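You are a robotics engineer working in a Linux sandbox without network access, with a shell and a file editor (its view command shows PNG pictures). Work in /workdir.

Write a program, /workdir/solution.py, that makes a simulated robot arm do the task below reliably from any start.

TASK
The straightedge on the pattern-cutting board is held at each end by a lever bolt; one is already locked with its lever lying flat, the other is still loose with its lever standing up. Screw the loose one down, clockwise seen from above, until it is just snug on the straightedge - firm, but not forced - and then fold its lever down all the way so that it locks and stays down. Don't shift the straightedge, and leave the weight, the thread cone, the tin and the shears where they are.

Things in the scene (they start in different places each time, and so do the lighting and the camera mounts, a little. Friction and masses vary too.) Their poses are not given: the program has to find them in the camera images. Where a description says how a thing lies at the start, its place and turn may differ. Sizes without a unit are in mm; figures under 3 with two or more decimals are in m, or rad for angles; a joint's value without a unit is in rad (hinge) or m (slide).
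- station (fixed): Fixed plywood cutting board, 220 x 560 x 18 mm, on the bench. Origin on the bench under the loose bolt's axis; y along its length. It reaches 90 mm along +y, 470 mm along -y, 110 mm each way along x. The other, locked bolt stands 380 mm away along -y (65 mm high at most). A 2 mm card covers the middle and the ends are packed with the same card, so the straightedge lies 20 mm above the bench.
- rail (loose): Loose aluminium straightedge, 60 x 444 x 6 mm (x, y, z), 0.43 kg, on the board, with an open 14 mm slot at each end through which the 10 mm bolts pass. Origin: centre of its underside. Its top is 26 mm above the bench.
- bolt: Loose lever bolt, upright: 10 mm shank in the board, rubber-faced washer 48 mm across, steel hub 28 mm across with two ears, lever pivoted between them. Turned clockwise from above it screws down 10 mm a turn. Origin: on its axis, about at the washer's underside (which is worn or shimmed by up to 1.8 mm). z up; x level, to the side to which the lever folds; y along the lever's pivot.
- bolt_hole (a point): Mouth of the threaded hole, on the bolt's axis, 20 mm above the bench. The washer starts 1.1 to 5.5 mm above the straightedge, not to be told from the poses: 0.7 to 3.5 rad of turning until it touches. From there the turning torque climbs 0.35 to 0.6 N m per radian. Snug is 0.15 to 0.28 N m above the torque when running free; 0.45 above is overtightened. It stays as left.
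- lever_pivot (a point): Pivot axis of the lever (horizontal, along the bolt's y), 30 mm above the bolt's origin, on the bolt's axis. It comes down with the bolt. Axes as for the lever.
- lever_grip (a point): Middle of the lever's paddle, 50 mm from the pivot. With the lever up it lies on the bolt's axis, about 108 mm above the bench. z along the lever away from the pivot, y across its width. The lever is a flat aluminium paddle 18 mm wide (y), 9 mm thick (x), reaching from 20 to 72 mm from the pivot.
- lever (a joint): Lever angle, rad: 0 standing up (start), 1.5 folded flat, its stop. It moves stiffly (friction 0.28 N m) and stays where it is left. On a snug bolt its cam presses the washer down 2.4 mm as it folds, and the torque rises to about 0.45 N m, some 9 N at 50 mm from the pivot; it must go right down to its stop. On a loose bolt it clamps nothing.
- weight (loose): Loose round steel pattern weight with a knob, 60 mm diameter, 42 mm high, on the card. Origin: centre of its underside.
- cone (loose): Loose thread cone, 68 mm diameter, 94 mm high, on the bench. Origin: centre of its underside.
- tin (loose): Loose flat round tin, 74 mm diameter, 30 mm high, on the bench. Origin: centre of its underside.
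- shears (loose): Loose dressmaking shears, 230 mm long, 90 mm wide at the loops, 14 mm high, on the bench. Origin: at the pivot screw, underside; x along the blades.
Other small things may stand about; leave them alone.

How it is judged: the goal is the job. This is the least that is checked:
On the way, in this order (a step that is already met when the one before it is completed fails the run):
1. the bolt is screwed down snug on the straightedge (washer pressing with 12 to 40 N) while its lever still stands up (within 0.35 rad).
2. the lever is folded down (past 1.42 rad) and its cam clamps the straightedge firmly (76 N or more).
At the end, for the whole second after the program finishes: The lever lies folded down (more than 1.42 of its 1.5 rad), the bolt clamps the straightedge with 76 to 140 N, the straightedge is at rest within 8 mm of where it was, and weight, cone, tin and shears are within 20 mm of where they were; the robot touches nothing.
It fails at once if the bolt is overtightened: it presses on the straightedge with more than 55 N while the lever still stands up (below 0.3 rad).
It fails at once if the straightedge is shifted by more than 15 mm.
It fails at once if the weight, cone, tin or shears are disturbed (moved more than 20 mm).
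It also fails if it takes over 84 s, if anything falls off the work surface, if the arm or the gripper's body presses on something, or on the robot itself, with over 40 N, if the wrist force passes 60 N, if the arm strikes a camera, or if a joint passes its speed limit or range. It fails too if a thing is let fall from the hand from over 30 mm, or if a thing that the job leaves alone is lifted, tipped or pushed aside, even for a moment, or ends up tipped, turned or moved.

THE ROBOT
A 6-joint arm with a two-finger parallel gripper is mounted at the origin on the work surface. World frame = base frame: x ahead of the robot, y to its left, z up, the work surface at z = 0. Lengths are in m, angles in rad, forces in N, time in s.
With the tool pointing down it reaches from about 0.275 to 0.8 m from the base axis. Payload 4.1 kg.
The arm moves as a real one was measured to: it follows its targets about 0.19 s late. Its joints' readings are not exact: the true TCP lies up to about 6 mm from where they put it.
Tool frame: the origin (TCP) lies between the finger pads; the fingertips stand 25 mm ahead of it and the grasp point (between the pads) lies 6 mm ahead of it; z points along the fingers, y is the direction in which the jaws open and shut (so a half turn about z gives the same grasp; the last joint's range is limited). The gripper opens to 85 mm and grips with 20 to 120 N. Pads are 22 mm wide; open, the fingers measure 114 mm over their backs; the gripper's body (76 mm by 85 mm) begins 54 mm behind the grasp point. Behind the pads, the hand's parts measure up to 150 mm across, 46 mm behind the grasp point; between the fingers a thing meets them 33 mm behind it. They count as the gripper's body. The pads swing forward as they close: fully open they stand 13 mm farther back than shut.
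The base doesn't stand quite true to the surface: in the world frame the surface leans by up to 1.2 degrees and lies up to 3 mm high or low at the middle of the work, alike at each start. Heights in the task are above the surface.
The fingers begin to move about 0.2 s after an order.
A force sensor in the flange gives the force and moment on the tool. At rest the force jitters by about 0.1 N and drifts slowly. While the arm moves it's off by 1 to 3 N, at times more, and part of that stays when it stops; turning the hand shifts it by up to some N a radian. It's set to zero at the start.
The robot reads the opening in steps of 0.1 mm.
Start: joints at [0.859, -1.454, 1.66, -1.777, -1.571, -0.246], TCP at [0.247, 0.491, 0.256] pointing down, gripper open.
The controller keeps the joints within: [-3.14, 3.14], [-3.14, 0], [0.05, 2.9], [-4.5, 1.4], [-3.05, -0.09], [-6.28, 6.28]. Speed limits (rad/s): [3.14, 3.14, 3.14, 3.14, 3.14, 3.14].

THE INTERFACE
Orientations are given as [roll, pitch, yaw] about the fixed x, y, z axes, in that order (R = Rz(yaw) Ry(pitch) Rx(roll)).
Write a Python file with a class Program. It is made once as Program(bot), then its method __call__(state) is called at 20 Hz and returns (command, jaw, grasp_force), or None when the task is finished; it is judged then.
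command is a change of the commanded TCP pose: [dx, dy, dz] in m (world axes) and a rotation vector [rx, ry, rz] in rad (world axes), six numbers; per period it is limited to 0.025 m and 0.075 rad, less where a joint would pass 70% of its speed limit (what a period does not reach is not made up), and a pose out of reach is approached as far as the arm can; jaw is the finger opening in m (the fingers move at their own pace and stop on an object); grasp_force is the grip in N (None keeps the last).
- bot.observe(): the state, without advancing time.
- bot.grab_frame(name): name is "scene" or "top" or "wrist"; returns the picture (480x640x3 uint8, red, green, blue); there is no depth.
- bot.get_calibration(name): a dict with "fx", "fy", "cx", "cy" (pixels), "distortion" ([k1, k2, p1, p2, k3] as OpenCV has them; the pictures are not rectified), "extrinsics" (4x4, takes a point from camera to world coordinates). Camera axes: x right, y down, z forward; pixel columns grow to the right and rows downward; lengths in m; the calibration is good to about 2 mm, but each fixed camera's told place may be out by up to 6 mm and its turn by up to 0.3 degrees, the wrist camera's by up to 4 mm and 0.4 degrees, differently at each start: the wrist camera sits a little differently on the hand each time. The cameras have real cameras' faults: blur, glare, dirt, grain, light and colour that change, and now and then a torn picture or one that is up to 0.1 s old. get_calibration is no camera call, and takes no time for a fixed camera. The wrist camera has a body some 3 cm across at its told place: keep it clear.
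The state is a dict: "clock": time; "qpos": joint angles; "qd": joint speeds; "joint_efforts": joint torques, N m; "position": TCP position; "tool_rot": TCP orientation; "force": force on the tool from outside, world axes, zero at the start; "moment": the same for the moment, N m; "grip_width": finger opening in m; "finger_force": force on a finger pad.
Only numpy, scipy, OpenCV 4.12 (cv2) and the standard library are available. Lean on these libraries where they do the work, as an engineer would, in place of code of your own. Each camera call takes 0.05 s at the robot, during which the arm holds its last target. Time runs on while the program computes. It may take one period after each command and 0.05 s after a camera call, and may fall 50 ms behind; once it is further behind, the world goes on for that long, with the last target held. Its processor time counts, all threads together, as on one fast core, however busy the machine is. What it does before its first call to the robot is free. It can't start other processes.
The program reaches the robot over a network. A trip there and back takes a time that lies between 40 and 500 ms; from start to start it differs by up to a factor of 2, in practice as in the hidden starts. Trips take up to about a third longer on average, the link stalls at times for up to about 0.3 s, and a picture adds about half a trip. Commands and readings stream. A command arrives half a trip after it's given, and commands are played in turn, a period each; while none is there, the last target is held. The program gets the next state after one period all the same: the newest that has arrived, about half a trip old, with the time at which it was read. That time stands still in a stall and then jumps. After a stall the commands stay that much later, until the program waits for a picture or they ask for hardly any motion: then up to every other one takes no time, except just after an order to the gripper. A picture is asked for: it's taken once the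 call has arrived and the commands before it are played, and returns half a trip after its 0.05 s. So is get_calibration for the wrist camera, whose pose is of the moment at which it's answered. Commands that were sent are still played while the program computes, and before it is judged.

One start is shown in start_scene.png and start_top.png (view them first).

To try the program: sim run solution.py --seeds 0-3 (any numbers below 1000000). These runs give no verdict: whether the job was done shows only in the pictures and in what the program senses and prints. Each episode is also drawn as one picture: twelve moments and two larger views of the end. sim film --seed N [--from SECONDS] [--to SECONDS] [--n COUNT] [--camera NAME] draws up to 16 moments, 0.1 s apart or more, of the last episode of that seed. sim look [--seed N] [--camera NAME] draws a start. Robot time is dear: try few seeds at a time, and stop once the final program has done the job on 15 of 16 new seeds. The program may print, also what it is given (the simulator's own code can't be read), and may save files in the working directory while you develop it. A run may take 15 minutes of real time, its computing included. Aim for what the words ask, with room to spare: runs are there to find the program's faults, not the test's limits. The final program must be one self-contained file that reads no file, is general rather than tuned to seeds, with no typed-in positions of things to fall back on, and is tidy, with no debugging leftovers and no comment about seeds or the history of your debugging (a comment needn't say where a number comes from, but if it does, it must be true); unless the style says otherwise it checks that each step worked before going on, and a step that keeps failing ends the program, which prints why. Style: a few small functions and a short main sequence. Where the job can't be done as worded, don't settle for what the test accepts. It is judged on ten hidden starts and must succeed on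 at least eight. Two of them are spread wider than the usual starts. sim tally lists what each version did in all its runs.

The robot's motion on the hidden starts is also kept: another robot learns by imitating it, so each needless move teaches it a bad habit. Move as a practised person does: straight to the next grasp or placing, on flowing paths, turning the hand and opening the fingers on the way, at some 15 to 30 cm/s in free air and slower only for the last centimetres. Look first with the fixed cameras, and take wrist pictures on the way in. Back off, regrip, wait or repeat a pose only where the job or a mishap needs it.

View /workdir/start_scene.png

View /workdir/start_top.png

```bash
cd /workdir; ls -la; sim --help; sim run --help; sim look --help; sim film --help; nproc; python -V
```

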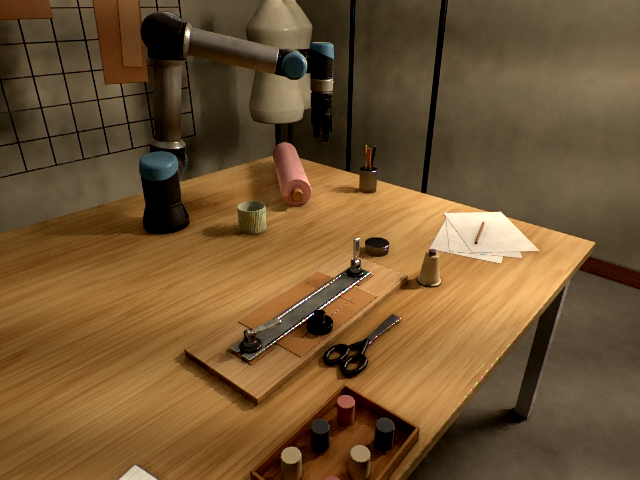

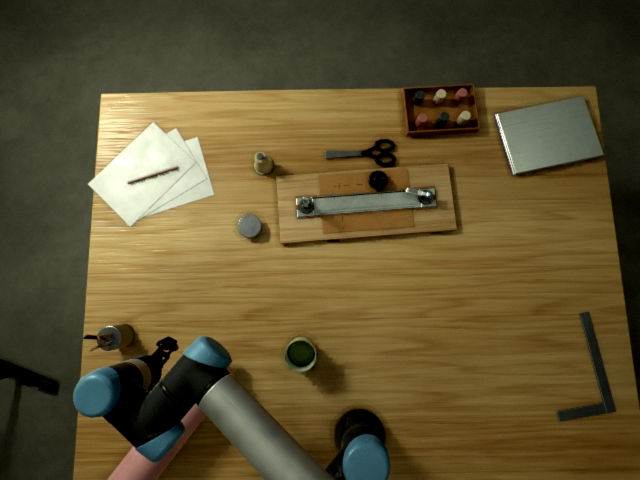

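```text
total 844
drwxr-xr-x  3 agent agent   4096 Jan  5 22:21 .
drwxr-xr-x 23 root  root    4096 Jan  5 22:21 ..
drwxr-xr-x  2 agent agent   4096 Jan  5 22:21 pics
-rw-r--r--  1 agent agent 456763 Jan  1  1970 start_scene.png
-rw-r--r--  1 agent agent 390021 Jan  1  1970 start_top.png
usage: sim [-h] {run,look,film,tally} ...

positional arguments:
  {run,look,film,tally}

options:
  -h, --help            show this help message and exit
usage: sim run [-h] [--seeds SEEDS] [--film] program

positional arguments:
  program

options:
  -h, --help     show this help message and exit
  --seeds SEEDS
  --film
usage: sim look [-h] [--seed SEED] [--camera CAMERA]

options:
  -h, --help       show this help message and exit
  --seed SEED
  --camera CAMERA
usage: sim film [-h] [--seed SEED] [--from START] [--to STOP] [--n N]
                [--camera CAMERA]

options:
  -h, --help       show this help message and exit
  --seed SEED
  --from START
  --to STOP
  --n N
  --camera CAMERA
4
Python 3.13.15
```

```bash
cd /workdir; mkdir -p data; cat > probe.py <<'E'
import numpy as np, pickle, glob, time
class Program:
    def __init__(s,bot): s.bot=bot
    def __call__(s,st):
        b=s.bot; d={'state':st}
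        for n in ('scene','top','wrist'):
            d[n]=(b.grab_frame(n),b.get_calibration(n))
        f='data/p_%d.pkl'%time.time_ns()
        pickle.dump(d,open(f,'wb'))
        np.set_printoptions(precision=4,suppress=True)
        print(f)
        if len(glob.glob('data/p_*'))<=1:
            print(st)
            for n in ('scene','top','wrist'): print(n,d[n][1])
        return None
E
time sim run probe.py --seeds 0-0; ls pics data; sim look --seed 1 --camera wrist; sim look --seed 1; sim tally
```

```text
seed 0: ran (1.75 s)
  peaks (forces smoothed over 0.04 s; joint_speed as a share of its limit): {'wrist_N': 0.02, 'joint_speed': 0.0}
  printed:
    data/p_1799187726319204868.pkl
    {'clock': 0.0, 'qpos': array([ 0.8589, -1.4535,  1.66  , -1.7773, -1.5708, -0.2461]), 'qd': array([ 0.0007, -0.0002, -0.0022,  0.0001, -0.0019,  0.    ]), 'joint_efforts': array([  0.0393, -28.5248, -22.5878,  -2.5139,  -0.019 ,   0.007 ]), 'position': array([0.247 , 0.4914, 0.2563]), 'tool_rot': array([3.1416, 0.    , 1.105 ]), 'force': array([0., 0., 0.]), 'moment': array([-0.    , -0.0007,  0.0004]), 'finger_force': 0.0, 'grip_width': 0.085432}
    scene {'fx': 462.02, 'fy': 462.15999999999997, 'cx': 323.15333333333336, 'cy': 241.62666666666667, 'distortion': array([ 0.0059, -0.0444, -0.0001, -0.0001,  0.03  ]), 'extrinsics': array([[ 0.7441,  0.3197, -0.5866,  1.3181],
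           [ 0.6679, -0.3324,  0.6659, -0.7023],
           [ 0.0179, -0.8873, -0.4609,  0.6627],
           [ 0.    ,  0.    ,  0.    ,  1.    ]])}
    top {'fx': 391.31, 'fy': 390.74, 'cx': 316.67, 'cy': 237.13, 'distortion': array([-0.0538,  0.0624,  0.0001,  0.0006, -0.0206]), 'extrinsics': array([[-0.0073, -0.9854,  0.1699,  0.405 ],
           [-0.9998,  0.01  ,  0.0153,  0.0941],
           [-0.0167, -0.1697, -0.9854,  1.2173],
           [ 0.    ,  0.    ,  0.    ,  1.    ]])}
    wrist {'fx': 342.5, 'fy': 342.16, 'cx': 319.5, 'cy': 239.5, 'distortion': array([-0.1885,  0.02  ,  0.    ,  0.    ,  0.    ]), 'extrinsics': array([[ 0.8935, -0.4301, -0.1291,  0.2925],
           [-0.449 , -0.8553, -0.2585,  0.552 ],
           [ 0.0008,  0.2889, -0.9574,  0.3722],
           [ 0.    ,  0.    ,  0.    ,  1.    ]])}
1 run
data:
p_1799187726319204868.pkl

pics:
picture: /workdir/pics/look_1.png
picture: /workdir/pics/look_2.png
version 1, probe.py: 1 runs, on seeds 0; peak wrist force 0 N, highest fall 0 mm, largest shift of a thing to be left alone 0 mm
The program as it stands hasn't run.

real	0m5.711s
user	0m0.035s
sys	0m0.000s
```

```bash
cd /workdir; sim run probe.py --seeds 1-11 | grep data; cat > mont.py <<'E'
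import pickle,glob,cv2,numpy as np
D=[pickle.load(open(f,'rb')) for f in sorted(glob.glob('data/p_*'))]
for n in('top','scene'):
    im=[d[n][0][...,::-1] for d in D]
    cv2.imwrite(f'pics/m_{n}.png',np.vstack([np.hstack(im[i:i+3]) for i in range(0,12,3)]))
from scipy.spatial.transform import Rotation as R
np.set_printoptions(precision=4,suppress=True)
for d in D:
    s=d['state'];T=np.eye(4);T[:3,:3]=R.from_euler('xyz',s['tool_rot']).as_matrix();T[:3,3]=s['position']
    X=np.linalg.inv(T)@d['wrist'][1]['extrinsics']
    print(X[:3,3],R.from_matrix(X[:3,:3]).as_euler('xyz'),d['top'][1]['extrinsics'][:3,3],d['scene'][1]['extrinsics'][:3,3],s['position'])
E
python mont.py
```

View /workdir/pics/m_top.png

View /workdir/pics/m_scene.png

View /workdir/pics/look_1.png

```text
    data/p_1799187741618363376.pkl
    data/p_1799187742248891508.pkl
    data/p_1799187743163842434.pkl
    data/p_1799187742388909540.pkl
    data/p_1799187748372275623.pkl
    data/p_1799187749252034331.pkl
    data/p_1799187749334314846.pkl
    data/p_1799187749958643669.pkl
    data/p_1799187754927602973.pkl
    data/p_1799187756193090917.pkl
    data/p_1799187756940093723.pkl
[ 0.0746  0.0134 -0.1159] [-0.293   0.0008  1.5707] [0.405  0.0941 1.2173] [ 1.3181 -0.7023  0.6627] [0.247  0.4914 0.2563]
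[ 0.0746  0.0134 -0.1159] [-0.2931  0.0008  1.5707] [0.3874 0.1043 1.2385] [ 1.3211 -0.723   0.624 ] [0.247  0.4914 0.2563]
[ 0.0746  0.0134 -0.1159] [-0.293   0.0008  1.5707] [0.3988 0.1212 1.2441] [ 1.3375 -0.6959  0.6487] [0.247  0.4914 0.2563]
[ 0.0746  0.0134 -0.1159] [-0.2931  0.0008  1.5707] [0.3885 0.0912 1.2416] [ 1.3343 -0.6863  0.6498] [0.247  0.4914 0.2563]
[ 0.0746  0.0134 -0.1159] [-0.2931  0.0008  1.5707] [0.4118 0.1044 1.2448] [ 1.3367 -0.7114  0.6497] [0.247  0.4914 0.2563]
[ 0.0746  0.0134 -0.1159] [-0.2931  0.0008  1.5707] [0.3974 0.1163 1.2298] [ 1.3245 -0.7143  0.6484] [0.247  0.4914 0.2563]
[ 0.0746  0.0134 -0.1159] [-0.2931  0.0008  1.5707] [0.4246 0.0903 1.2318] [ 1.3198 -0.708   0.6552] [0.247  0.4914 0.2563]
[ 0.0746  0.0134 -0.1159] [-0.2931  0.0008  1.5707] [0.3843 0.0952 1.2223] [ 1.3126 -0.7188  0.6234] [0.247  0.4914 0.2563]
[ 0.0746  0.0134 -0.1159] [-0.2931  0.0008  1.5707] [0.4194 0.1129 1.2346] [ 1.3516 -0.7024  0.6235] [0.247  0.4914 0.2563]
[ 0.0746  0.0134 -0.1159] [-0.293   0.0008  1.5707] [0.3978 0.1035 1.2432] [ 1.3258 -0.6948  0.6356] [0.247  0.4914 0.2563]
[ 0.0746  0.0134 -0.1159] [-0.2931  0.0008  1.5707] [0.4242 0.0944 1.2487] [ 1.3214 -0.6971  0.647 ] [0.247  0.4914 0.2563]
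[ 0.0746  0.0134 -0.1159] [-0.2931  0.0008  1.5707] [0.3943 0.096  1.2489] [ 1.3129 -0.6856  0.648 ] [0.247  0.4914 0.2563]
```

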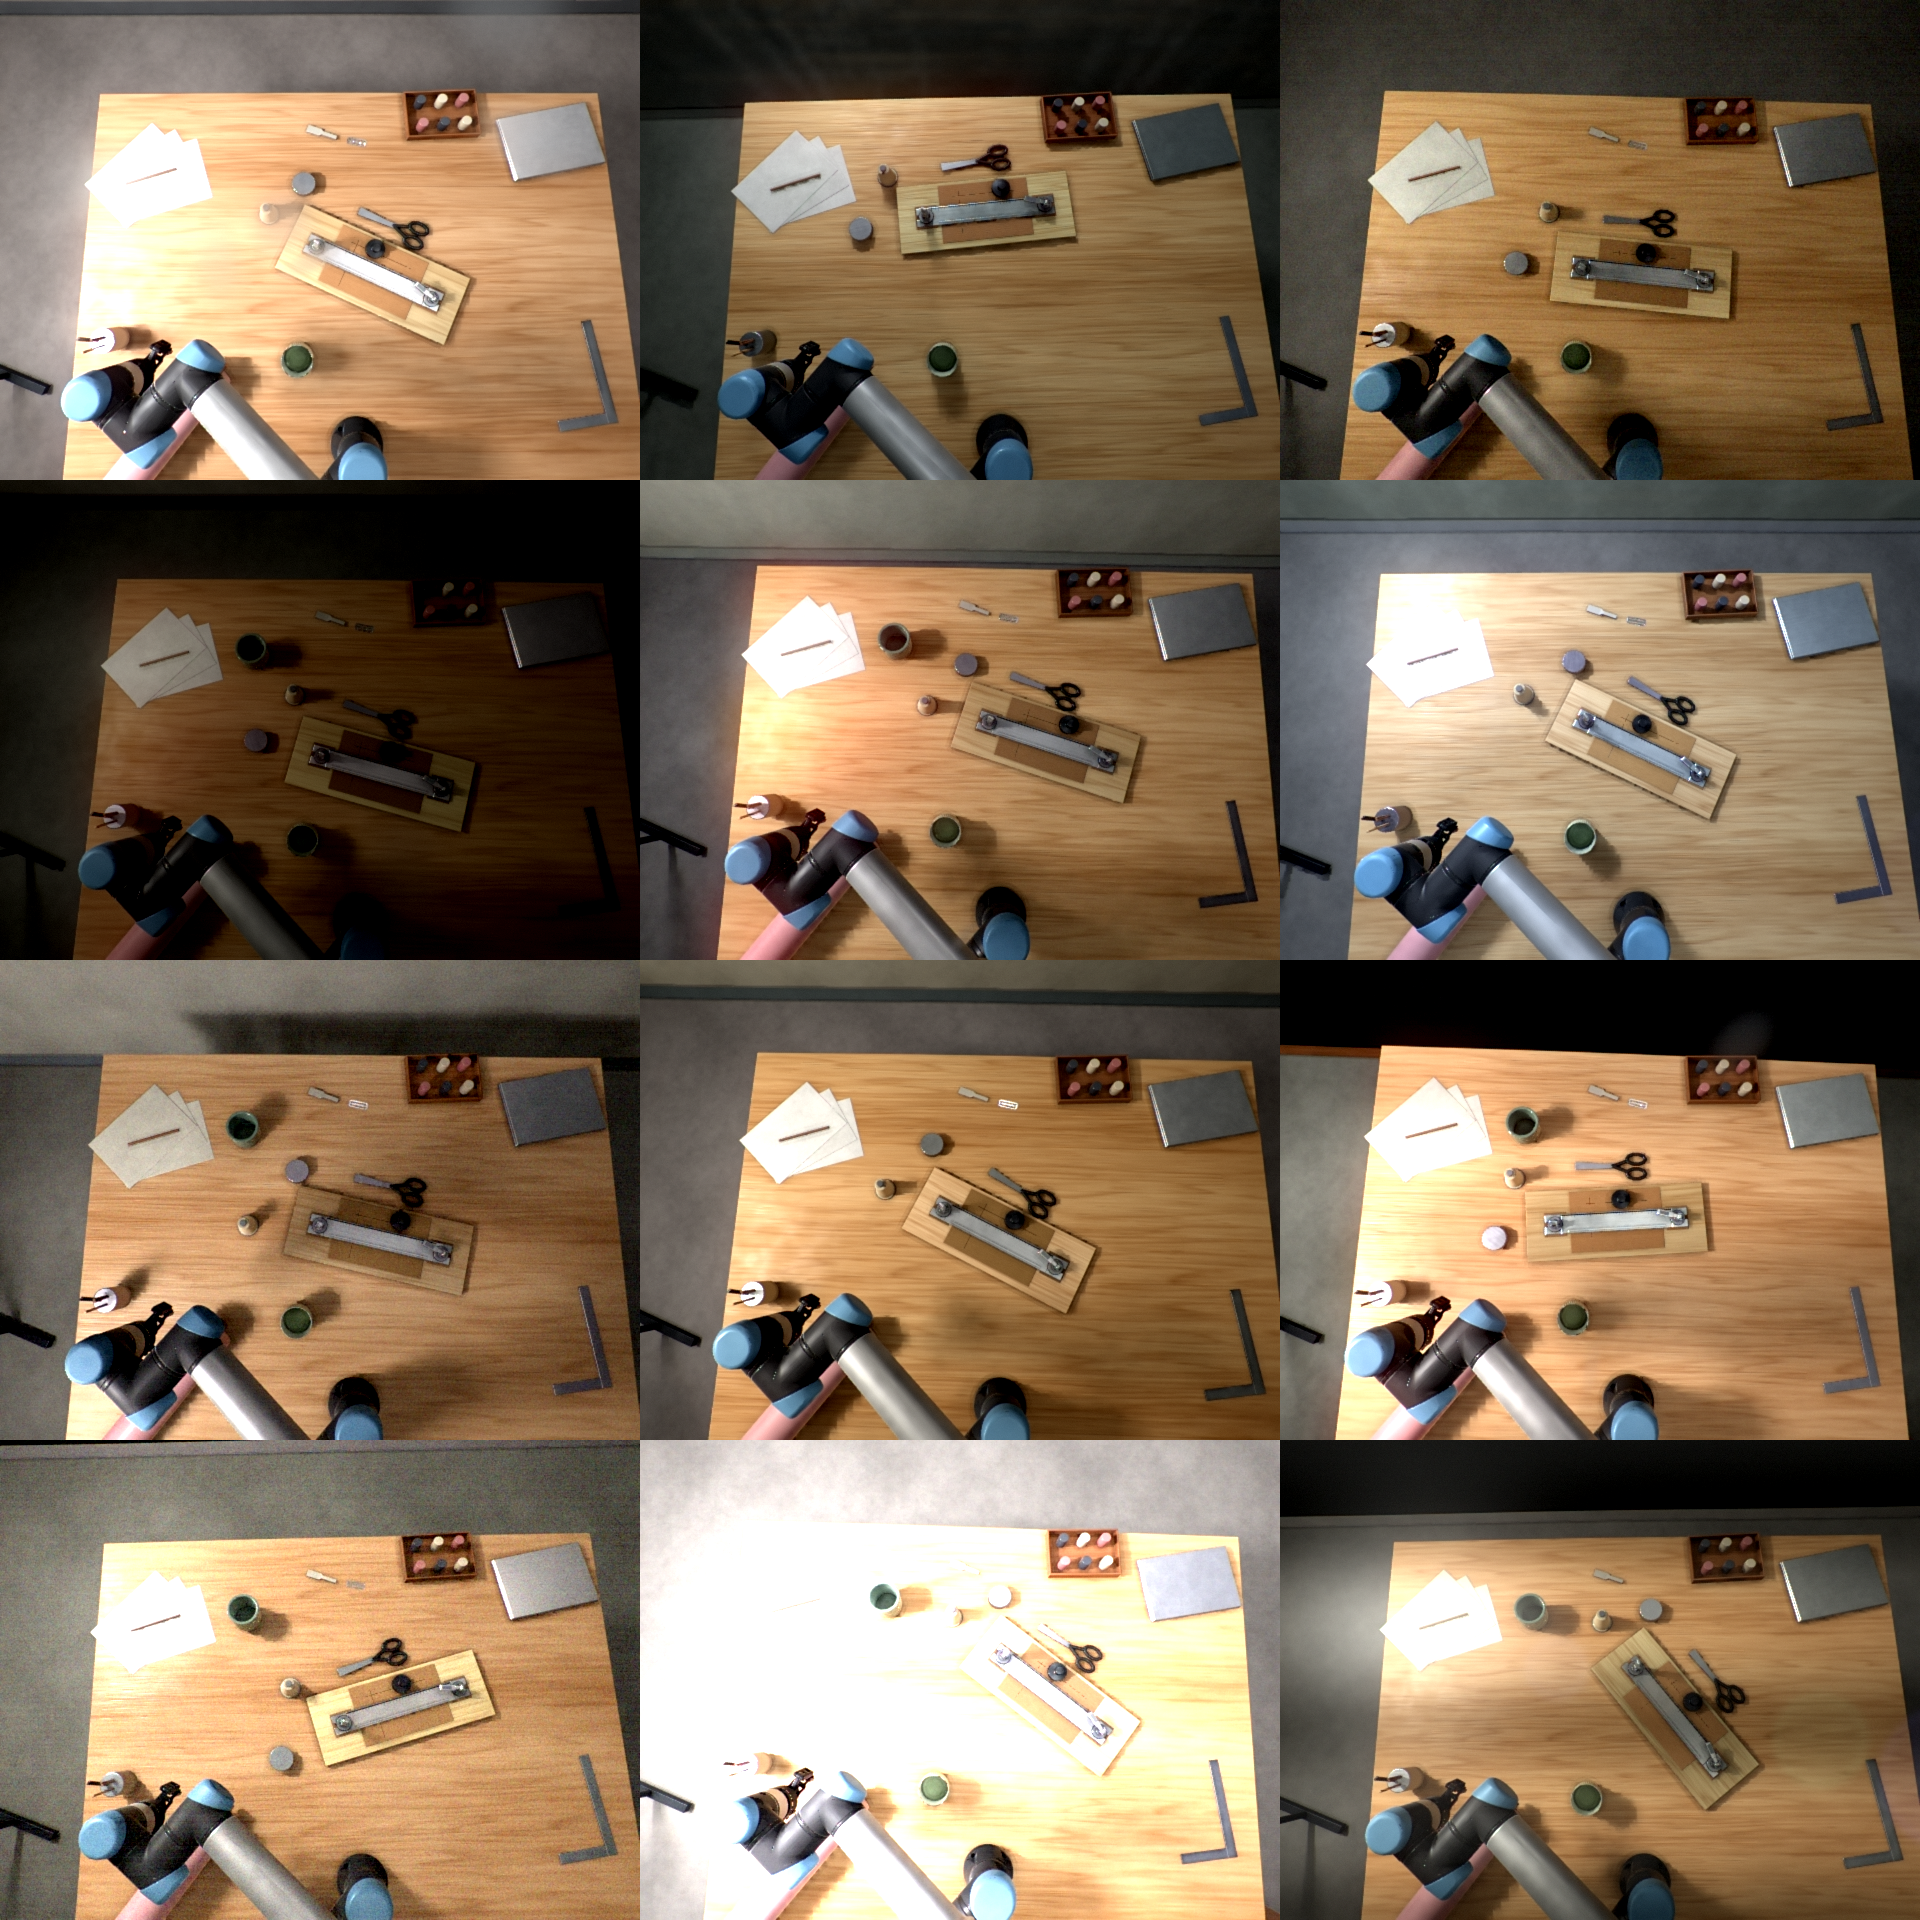

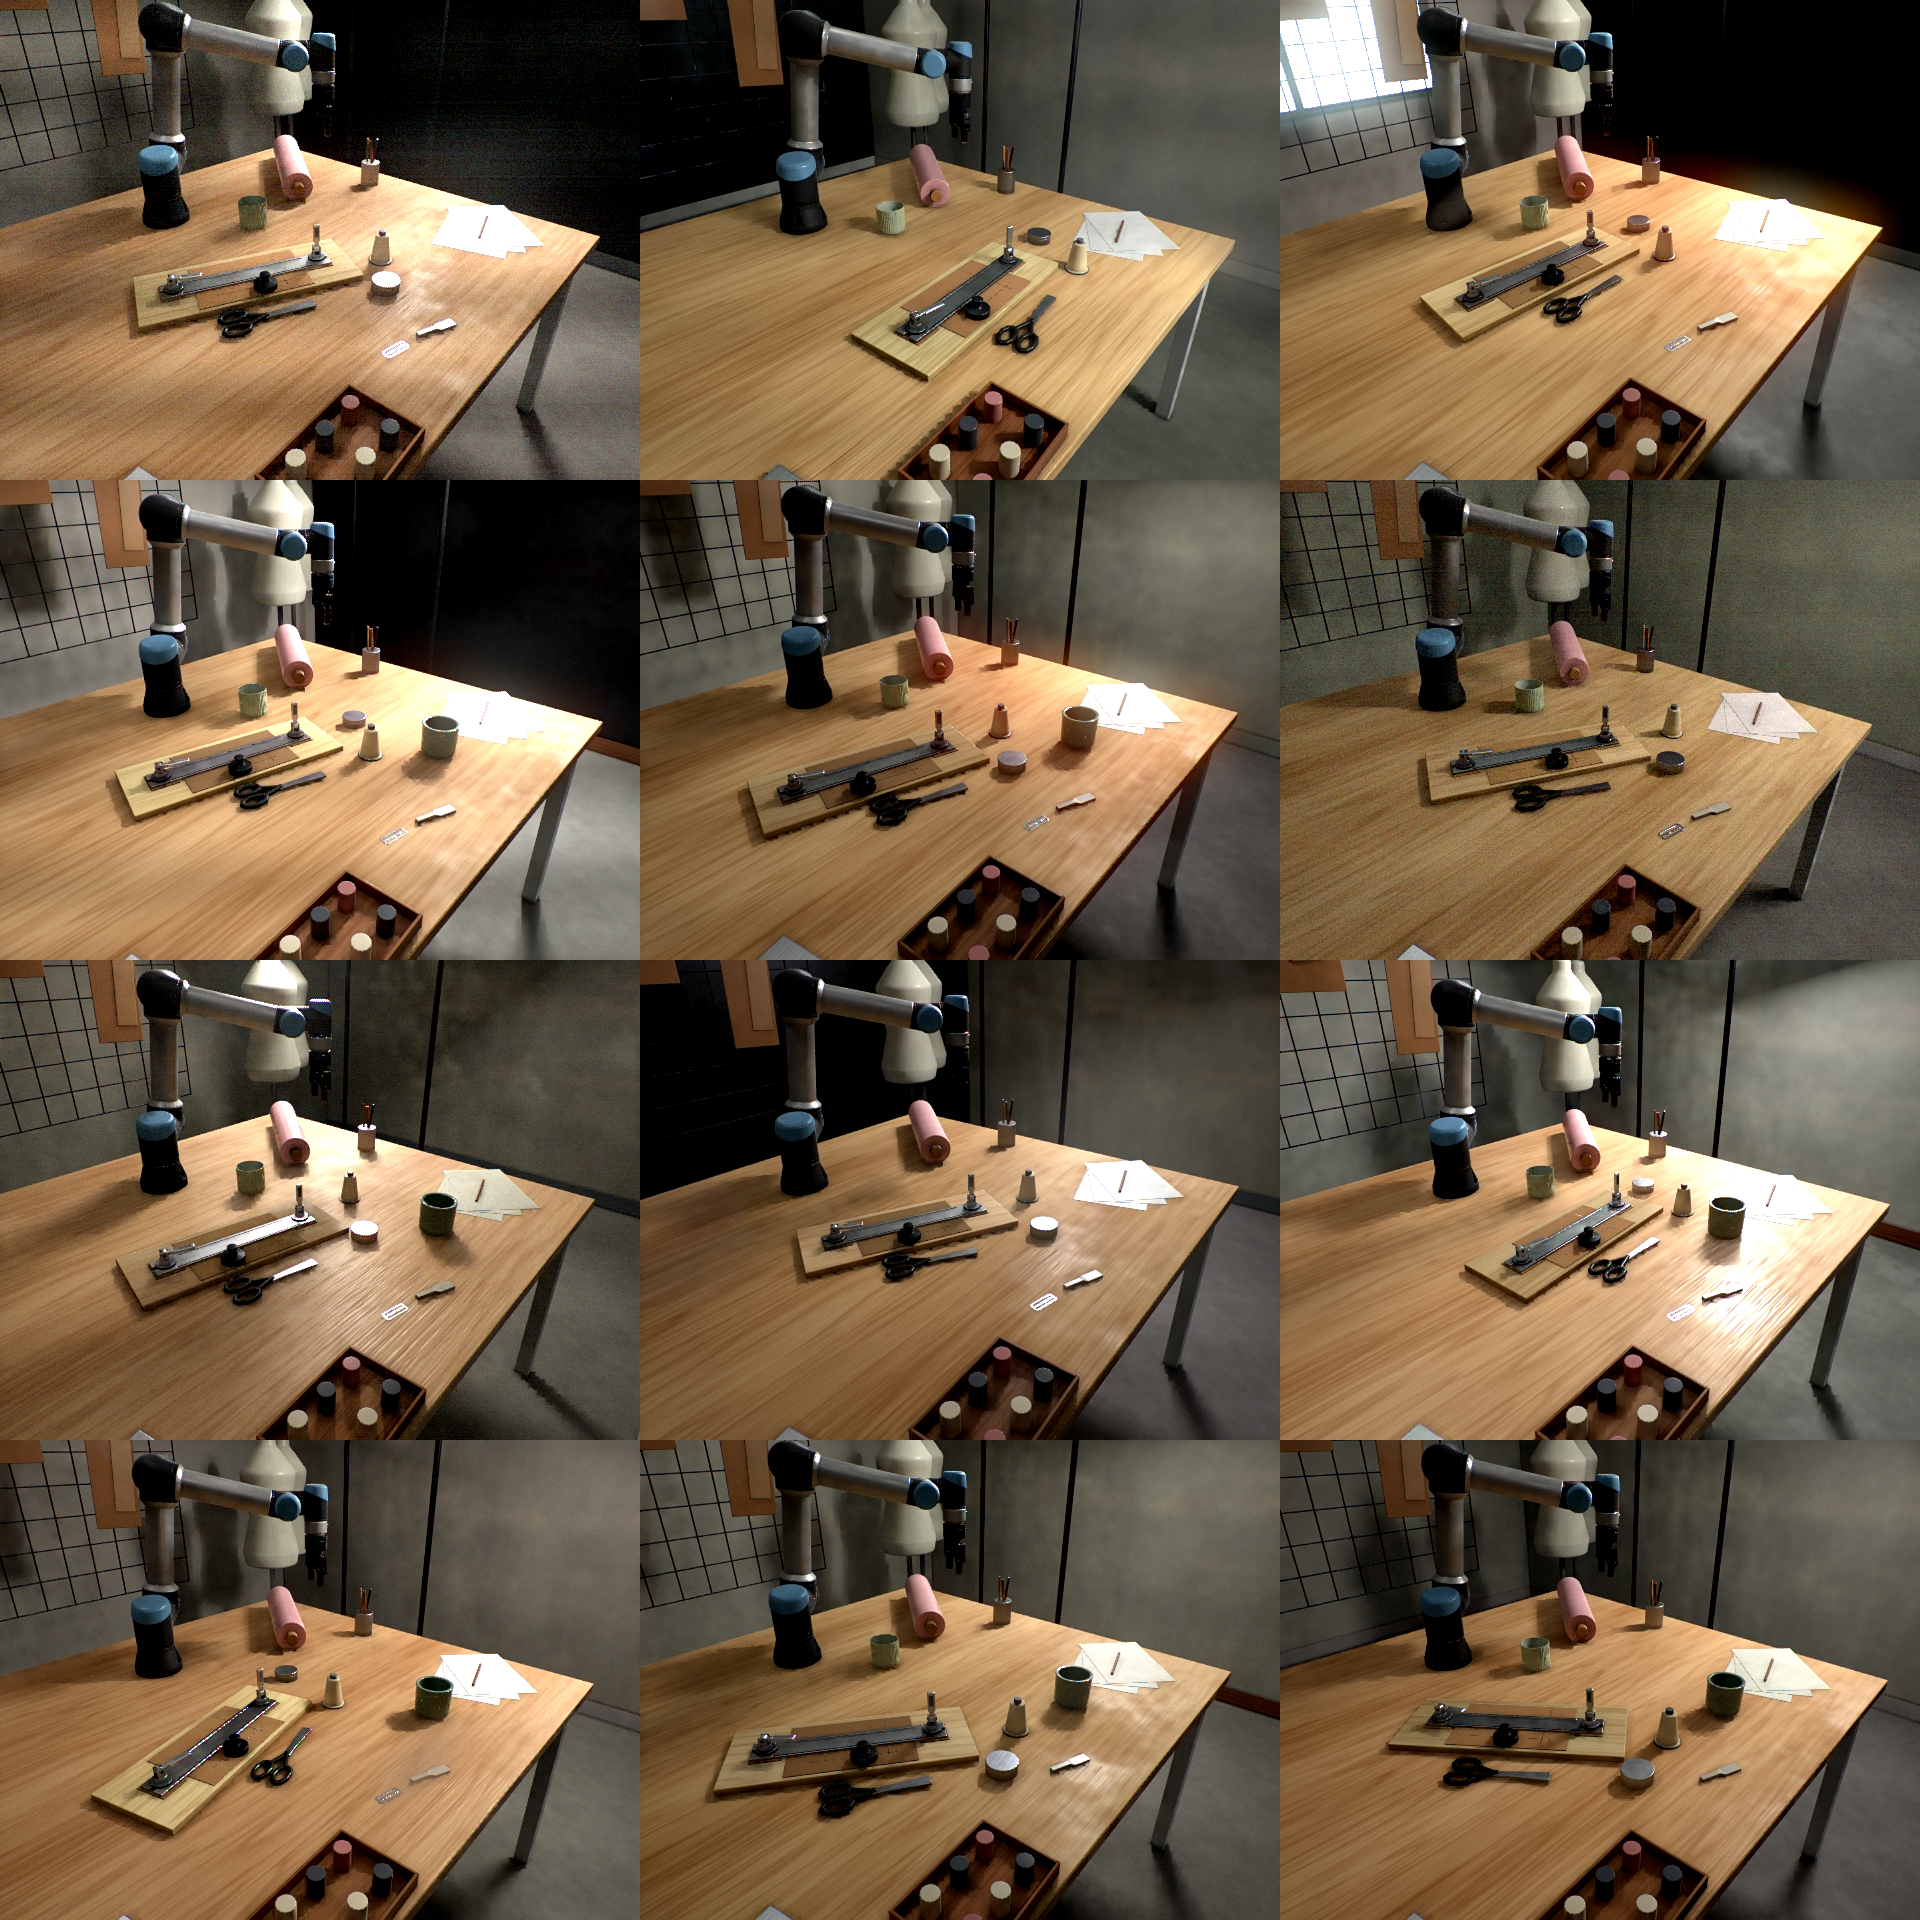

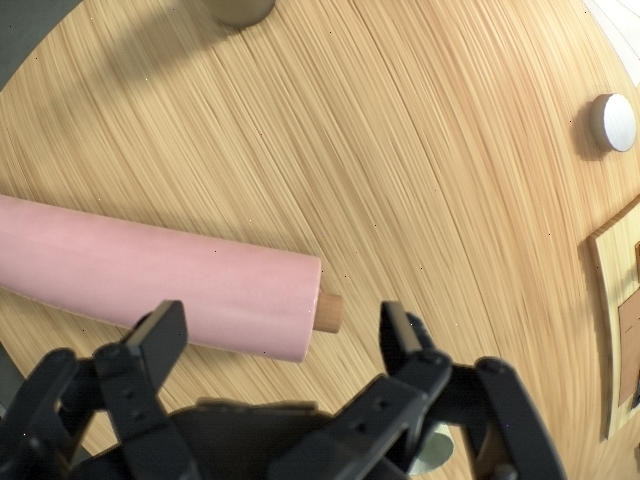

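```bash
cd /workdir; ls . data | head -30; cat > vis.py <<'E'
import cv2
import numpy as np
from scipy.optimize import minimize
from scipy.spatial.transform import Rotation

def rot_z(a):
    c, s = np.cos(a), np.sin(a)
    return np.array([[c, -s, 0], [s, c, 0], [0, 0, 1.0]])

def project(cal, points):
    pose = cal["extrinsics"]
    p = (points - pose[:3, 3]) @ pose[:3, :3]
    x, y = p[..., 0] / p[..., 2], p[..., 1] / p[..., 2]
    k1, k2, p1, p2, k3 = cal["distortion"]
    r = x * x + y * y
    g = 1 + r * (k1 + r * (k2 + r * k3))
    u = x * g + 2 * p1 * x * y + p2 * (r + 2 * x * x)
    v = y * g + p1 * (r + 2 * y * y) + 2 * p2 * x * y
    return np.stack([cal["fx"] * u + cal["cx"], cal["fy"] * v + cal["cy"]], -1)

def edge_field(img, blur):
    f = np.log(cv2.GaussianBlur(img.astype(np.float32), (0, 0), 0.8) + 8)
    gx, gy = cv2.Sobel(f, -1, 1, 0), cv2.Sobel(f, -1, 0, 1)
    xx, yy, xy = (cv2.transform(a, np.ones((1,3))) for a in (gx * gx, gy * gy, gx * gy))
    power = xx + yy
    norm = power + 0.5*cv2.blur(power, (31, 31)) + 2*np.median(power[::4,::4]) + 1e-3
    return cv2.GaussianBlur(np.dstack([(xx - yy) / norm, 2 * xy / norm]), (0, 0), blur)

def rect(x, y0, y1, z):
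    c = np.array([[-x, y0, z], [x, y0, z], [x, y1, z], [-x, y1, z]])
    return [(c[i], c[i - 1]) for i in range(4)]

def sample(segs, step):
    P, T = [], []
    for a, b in segs:
        a, b = np.asarray(a), np.asarray(b)
        L = np.linalg.norm(b - a); n = max(2, round(L / step))
        P.append(a + np.outer((np.arange(n) + .5) / n, b - a)); T.append(np.tile((b - a) / L, (n, 1)))
    return np.vstack(P), np.vstack(T)

def support(field, cal, P, T):
    uv = project(cal, P); d = project(cal, P + 1e-3 * T) - uv
    f = cv2.remap(field, uv.reshape(-1, P.shape[-2], 2).astype(np.float32), None, cv2.INTER_LINEAR).reshape(uv.shape)
    dx, dy = d[..., 0], d[..., 1]
    return (f[..., 0] * (dy * dy - dx * dx) - 2 * f[..., 1] * dx * dy) / (dx * dx + dy * dy + 1e-12)

STATION = rect(.11, -.47, .09, .018) + rect(.03, -.412, .032, .026)

def find_station(views):
    cell = .005
    gx, gy = np.meshgrid(np.arange(0.0, 1.1, cell), np.arange(-.7, .7, cell))
    grid = np.dstack([gx, gy, np.full_like(gx, .022)])
    field = 0
    for img, cal in views:
        flat = cv2.remap(cv2.GaussianBlur(img,(0,0),.7), project(cal, grid).astype(np.float32), None, cv2.INTER_LINEAR, borderMode=cv2.BORDER_REPLICATE)
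        field = field + edge_field(flat, 1.0)
    P, T = sample(STATION, cell)
    mid = np.array([0, -.19, 0]); h = 62
    field = cv2.copyMakeBorder(field, 20,20,20,20, cv2.BORDER_CONSTANT)
    best = []
    for a in np.radians(np.arange(-90, 90, 3)):
        R = rot_z(a); p = np.rint((P - mid) @ R.T / cell).astype(int) + h; t = T @ R.T
        tpl = np.zeros((2 * h + 1, 2 * h + 1, 2), np.float32)
        tpl[p[:, 1], p[:, 0]] = np.c_[t[:, 1] ** 2 - t[:, 0] ** 2, -2 * t[:, 0] * t[:, 1]]
        _, s, _, (i, j) = cv2.minMaxLoc(cv2.matchTemplate(field, tpl, cv2.TM_CCORR))
        best.append((s / len(P), a, gx[0, i + h-20], gy[j + h-20, 0]))
    best.sort(reverse=True)
    s, a, x, y = best[0]
    second = next(b[0] for b in best if abs(np.sin(b[1]-a))>.2)
    fields = [(edge_field(img, 1.0), cal) for img, cal in views]
    def cost(q):
        R = rot_z(q[3]*4)
        return -sum(support(f, c, (P - mid) @ R.T + q[:3]*[1,1,0], T @ R.T).mean() for f, c in fields)
    q0 = np.array([x, y, 0, a/4])
    r = minimize(cost, q0, method="Nelder-Mead", options=dict(initial_simplex=np.vstack([q0, q0 + .004 * np.eye(4)]), xatol=3e-4, fatol=1e-3))
    a = r.x[3]*4
    return r.x[:3]*[1,1,0] - rot_z(a) @ mid, a, (s, second, -r.fun)
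E
cat > t1.py <<'E'
import pickle,glob,time
from vis import *
cv2.setNumThreads(1)
np.set_printoptions(precision=4,suppress=True)
D=[pickle.load(open(f,'rb')) for f in sorted(glob.glob('data/p_*'))]
out=[]
for d in D:
    t=time.process_time();o,a,s=find_station([d['top'],d['scene']]);print(o,round(a,3),np.array(s),round(time.process_time()-t,2))
    row=[]
    for n in('top','scene'):
        im,c=d[n];u=project(c,o+[0,0,.06]);u0=np.rint(u).astype(int)-30
        cr=cv2.resize(im[u0[1]:u0[1]+60,u0[0]:u0[0]+60,::-1],None,fx=5,fy=5,interpolation=cv2.INTER_CUBIC)
        for z in(.026,.13):
            cv2.circle(cr,tuple(((project(c,o+[0,0,z])-u0+.5)*5).astype(int)),2,(0,255,0),-1)
        row.append(cr)
    out.append(np.hstack(row))
cv2.imwrite('pics/a.png',np.vstack([np.hstack(out[i:i+3]) for i in range(0,12,3)]))
E
OMP_NUM_THREADS=1 python t1.py
```

View /workdir/pics/a.png

```text
.:
data
mont.py
pics
probe.py
start_scene.png
start_top.png

data:
p_1799187726319204868.pkl
p_1799187741618363376.pkl
p_1799187742248891508.pkl
p_1799187742388909540.pkl
p_1799187743163842434.pkl
p_1799187748372275623.pkl
p_1799187749252034331.pkl
p_1799187749334314846.pkl
p_1799187749958643669.pkl
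p_1799187754927602973.pkl
p_1799187756193090917.pkl
p_1799187756940093723.pkl
[0.58   0.1146 0.    ] -0.442 [0.7908 0.3647 0.932 ] 0.34
[ 0.6781  0.2256 -0.    ] 0.077 [0.7213 0.3505 0.8698] 0.33
[0.5142 0.1574 0.    ] -0.081 [0.8567 0.3754 0.9979] 0.32
[0.4878 0.1194 0.    ] -0.252 [0.8388 0.4079 1.0582] 0.32
[0.5776 0.0423 0.    ] -0.292 [0.6722 0.3764 0.8622] 0.32
[0.5889 0.1495 0.    ] -0.459 [0.666  0.3398 0.8957] 0.32
[0.5256 0.1039 0.    ] -0.211 [0.7312 0.3737 0.9298] 0.33
[0.567 0.182 0.   ] -0.445 [0.8147 0.37   1.063 ] 0.33
[0.5307 0.224  0.    ] 0.106 [0.5975 0.3445 0.6421] 0.33
[0.4709 0.0408 0.    ] 0.264 [0.9071 0.412  1.0304] 0.32
[ 0.6571 -0.0299  0.    ] -0.645 [0.6334 0.318  0.8798] 0.32
[0.6359 0.0119 0.    ] -0.916 [0.6012 0.292  0.8178] 0.32
```

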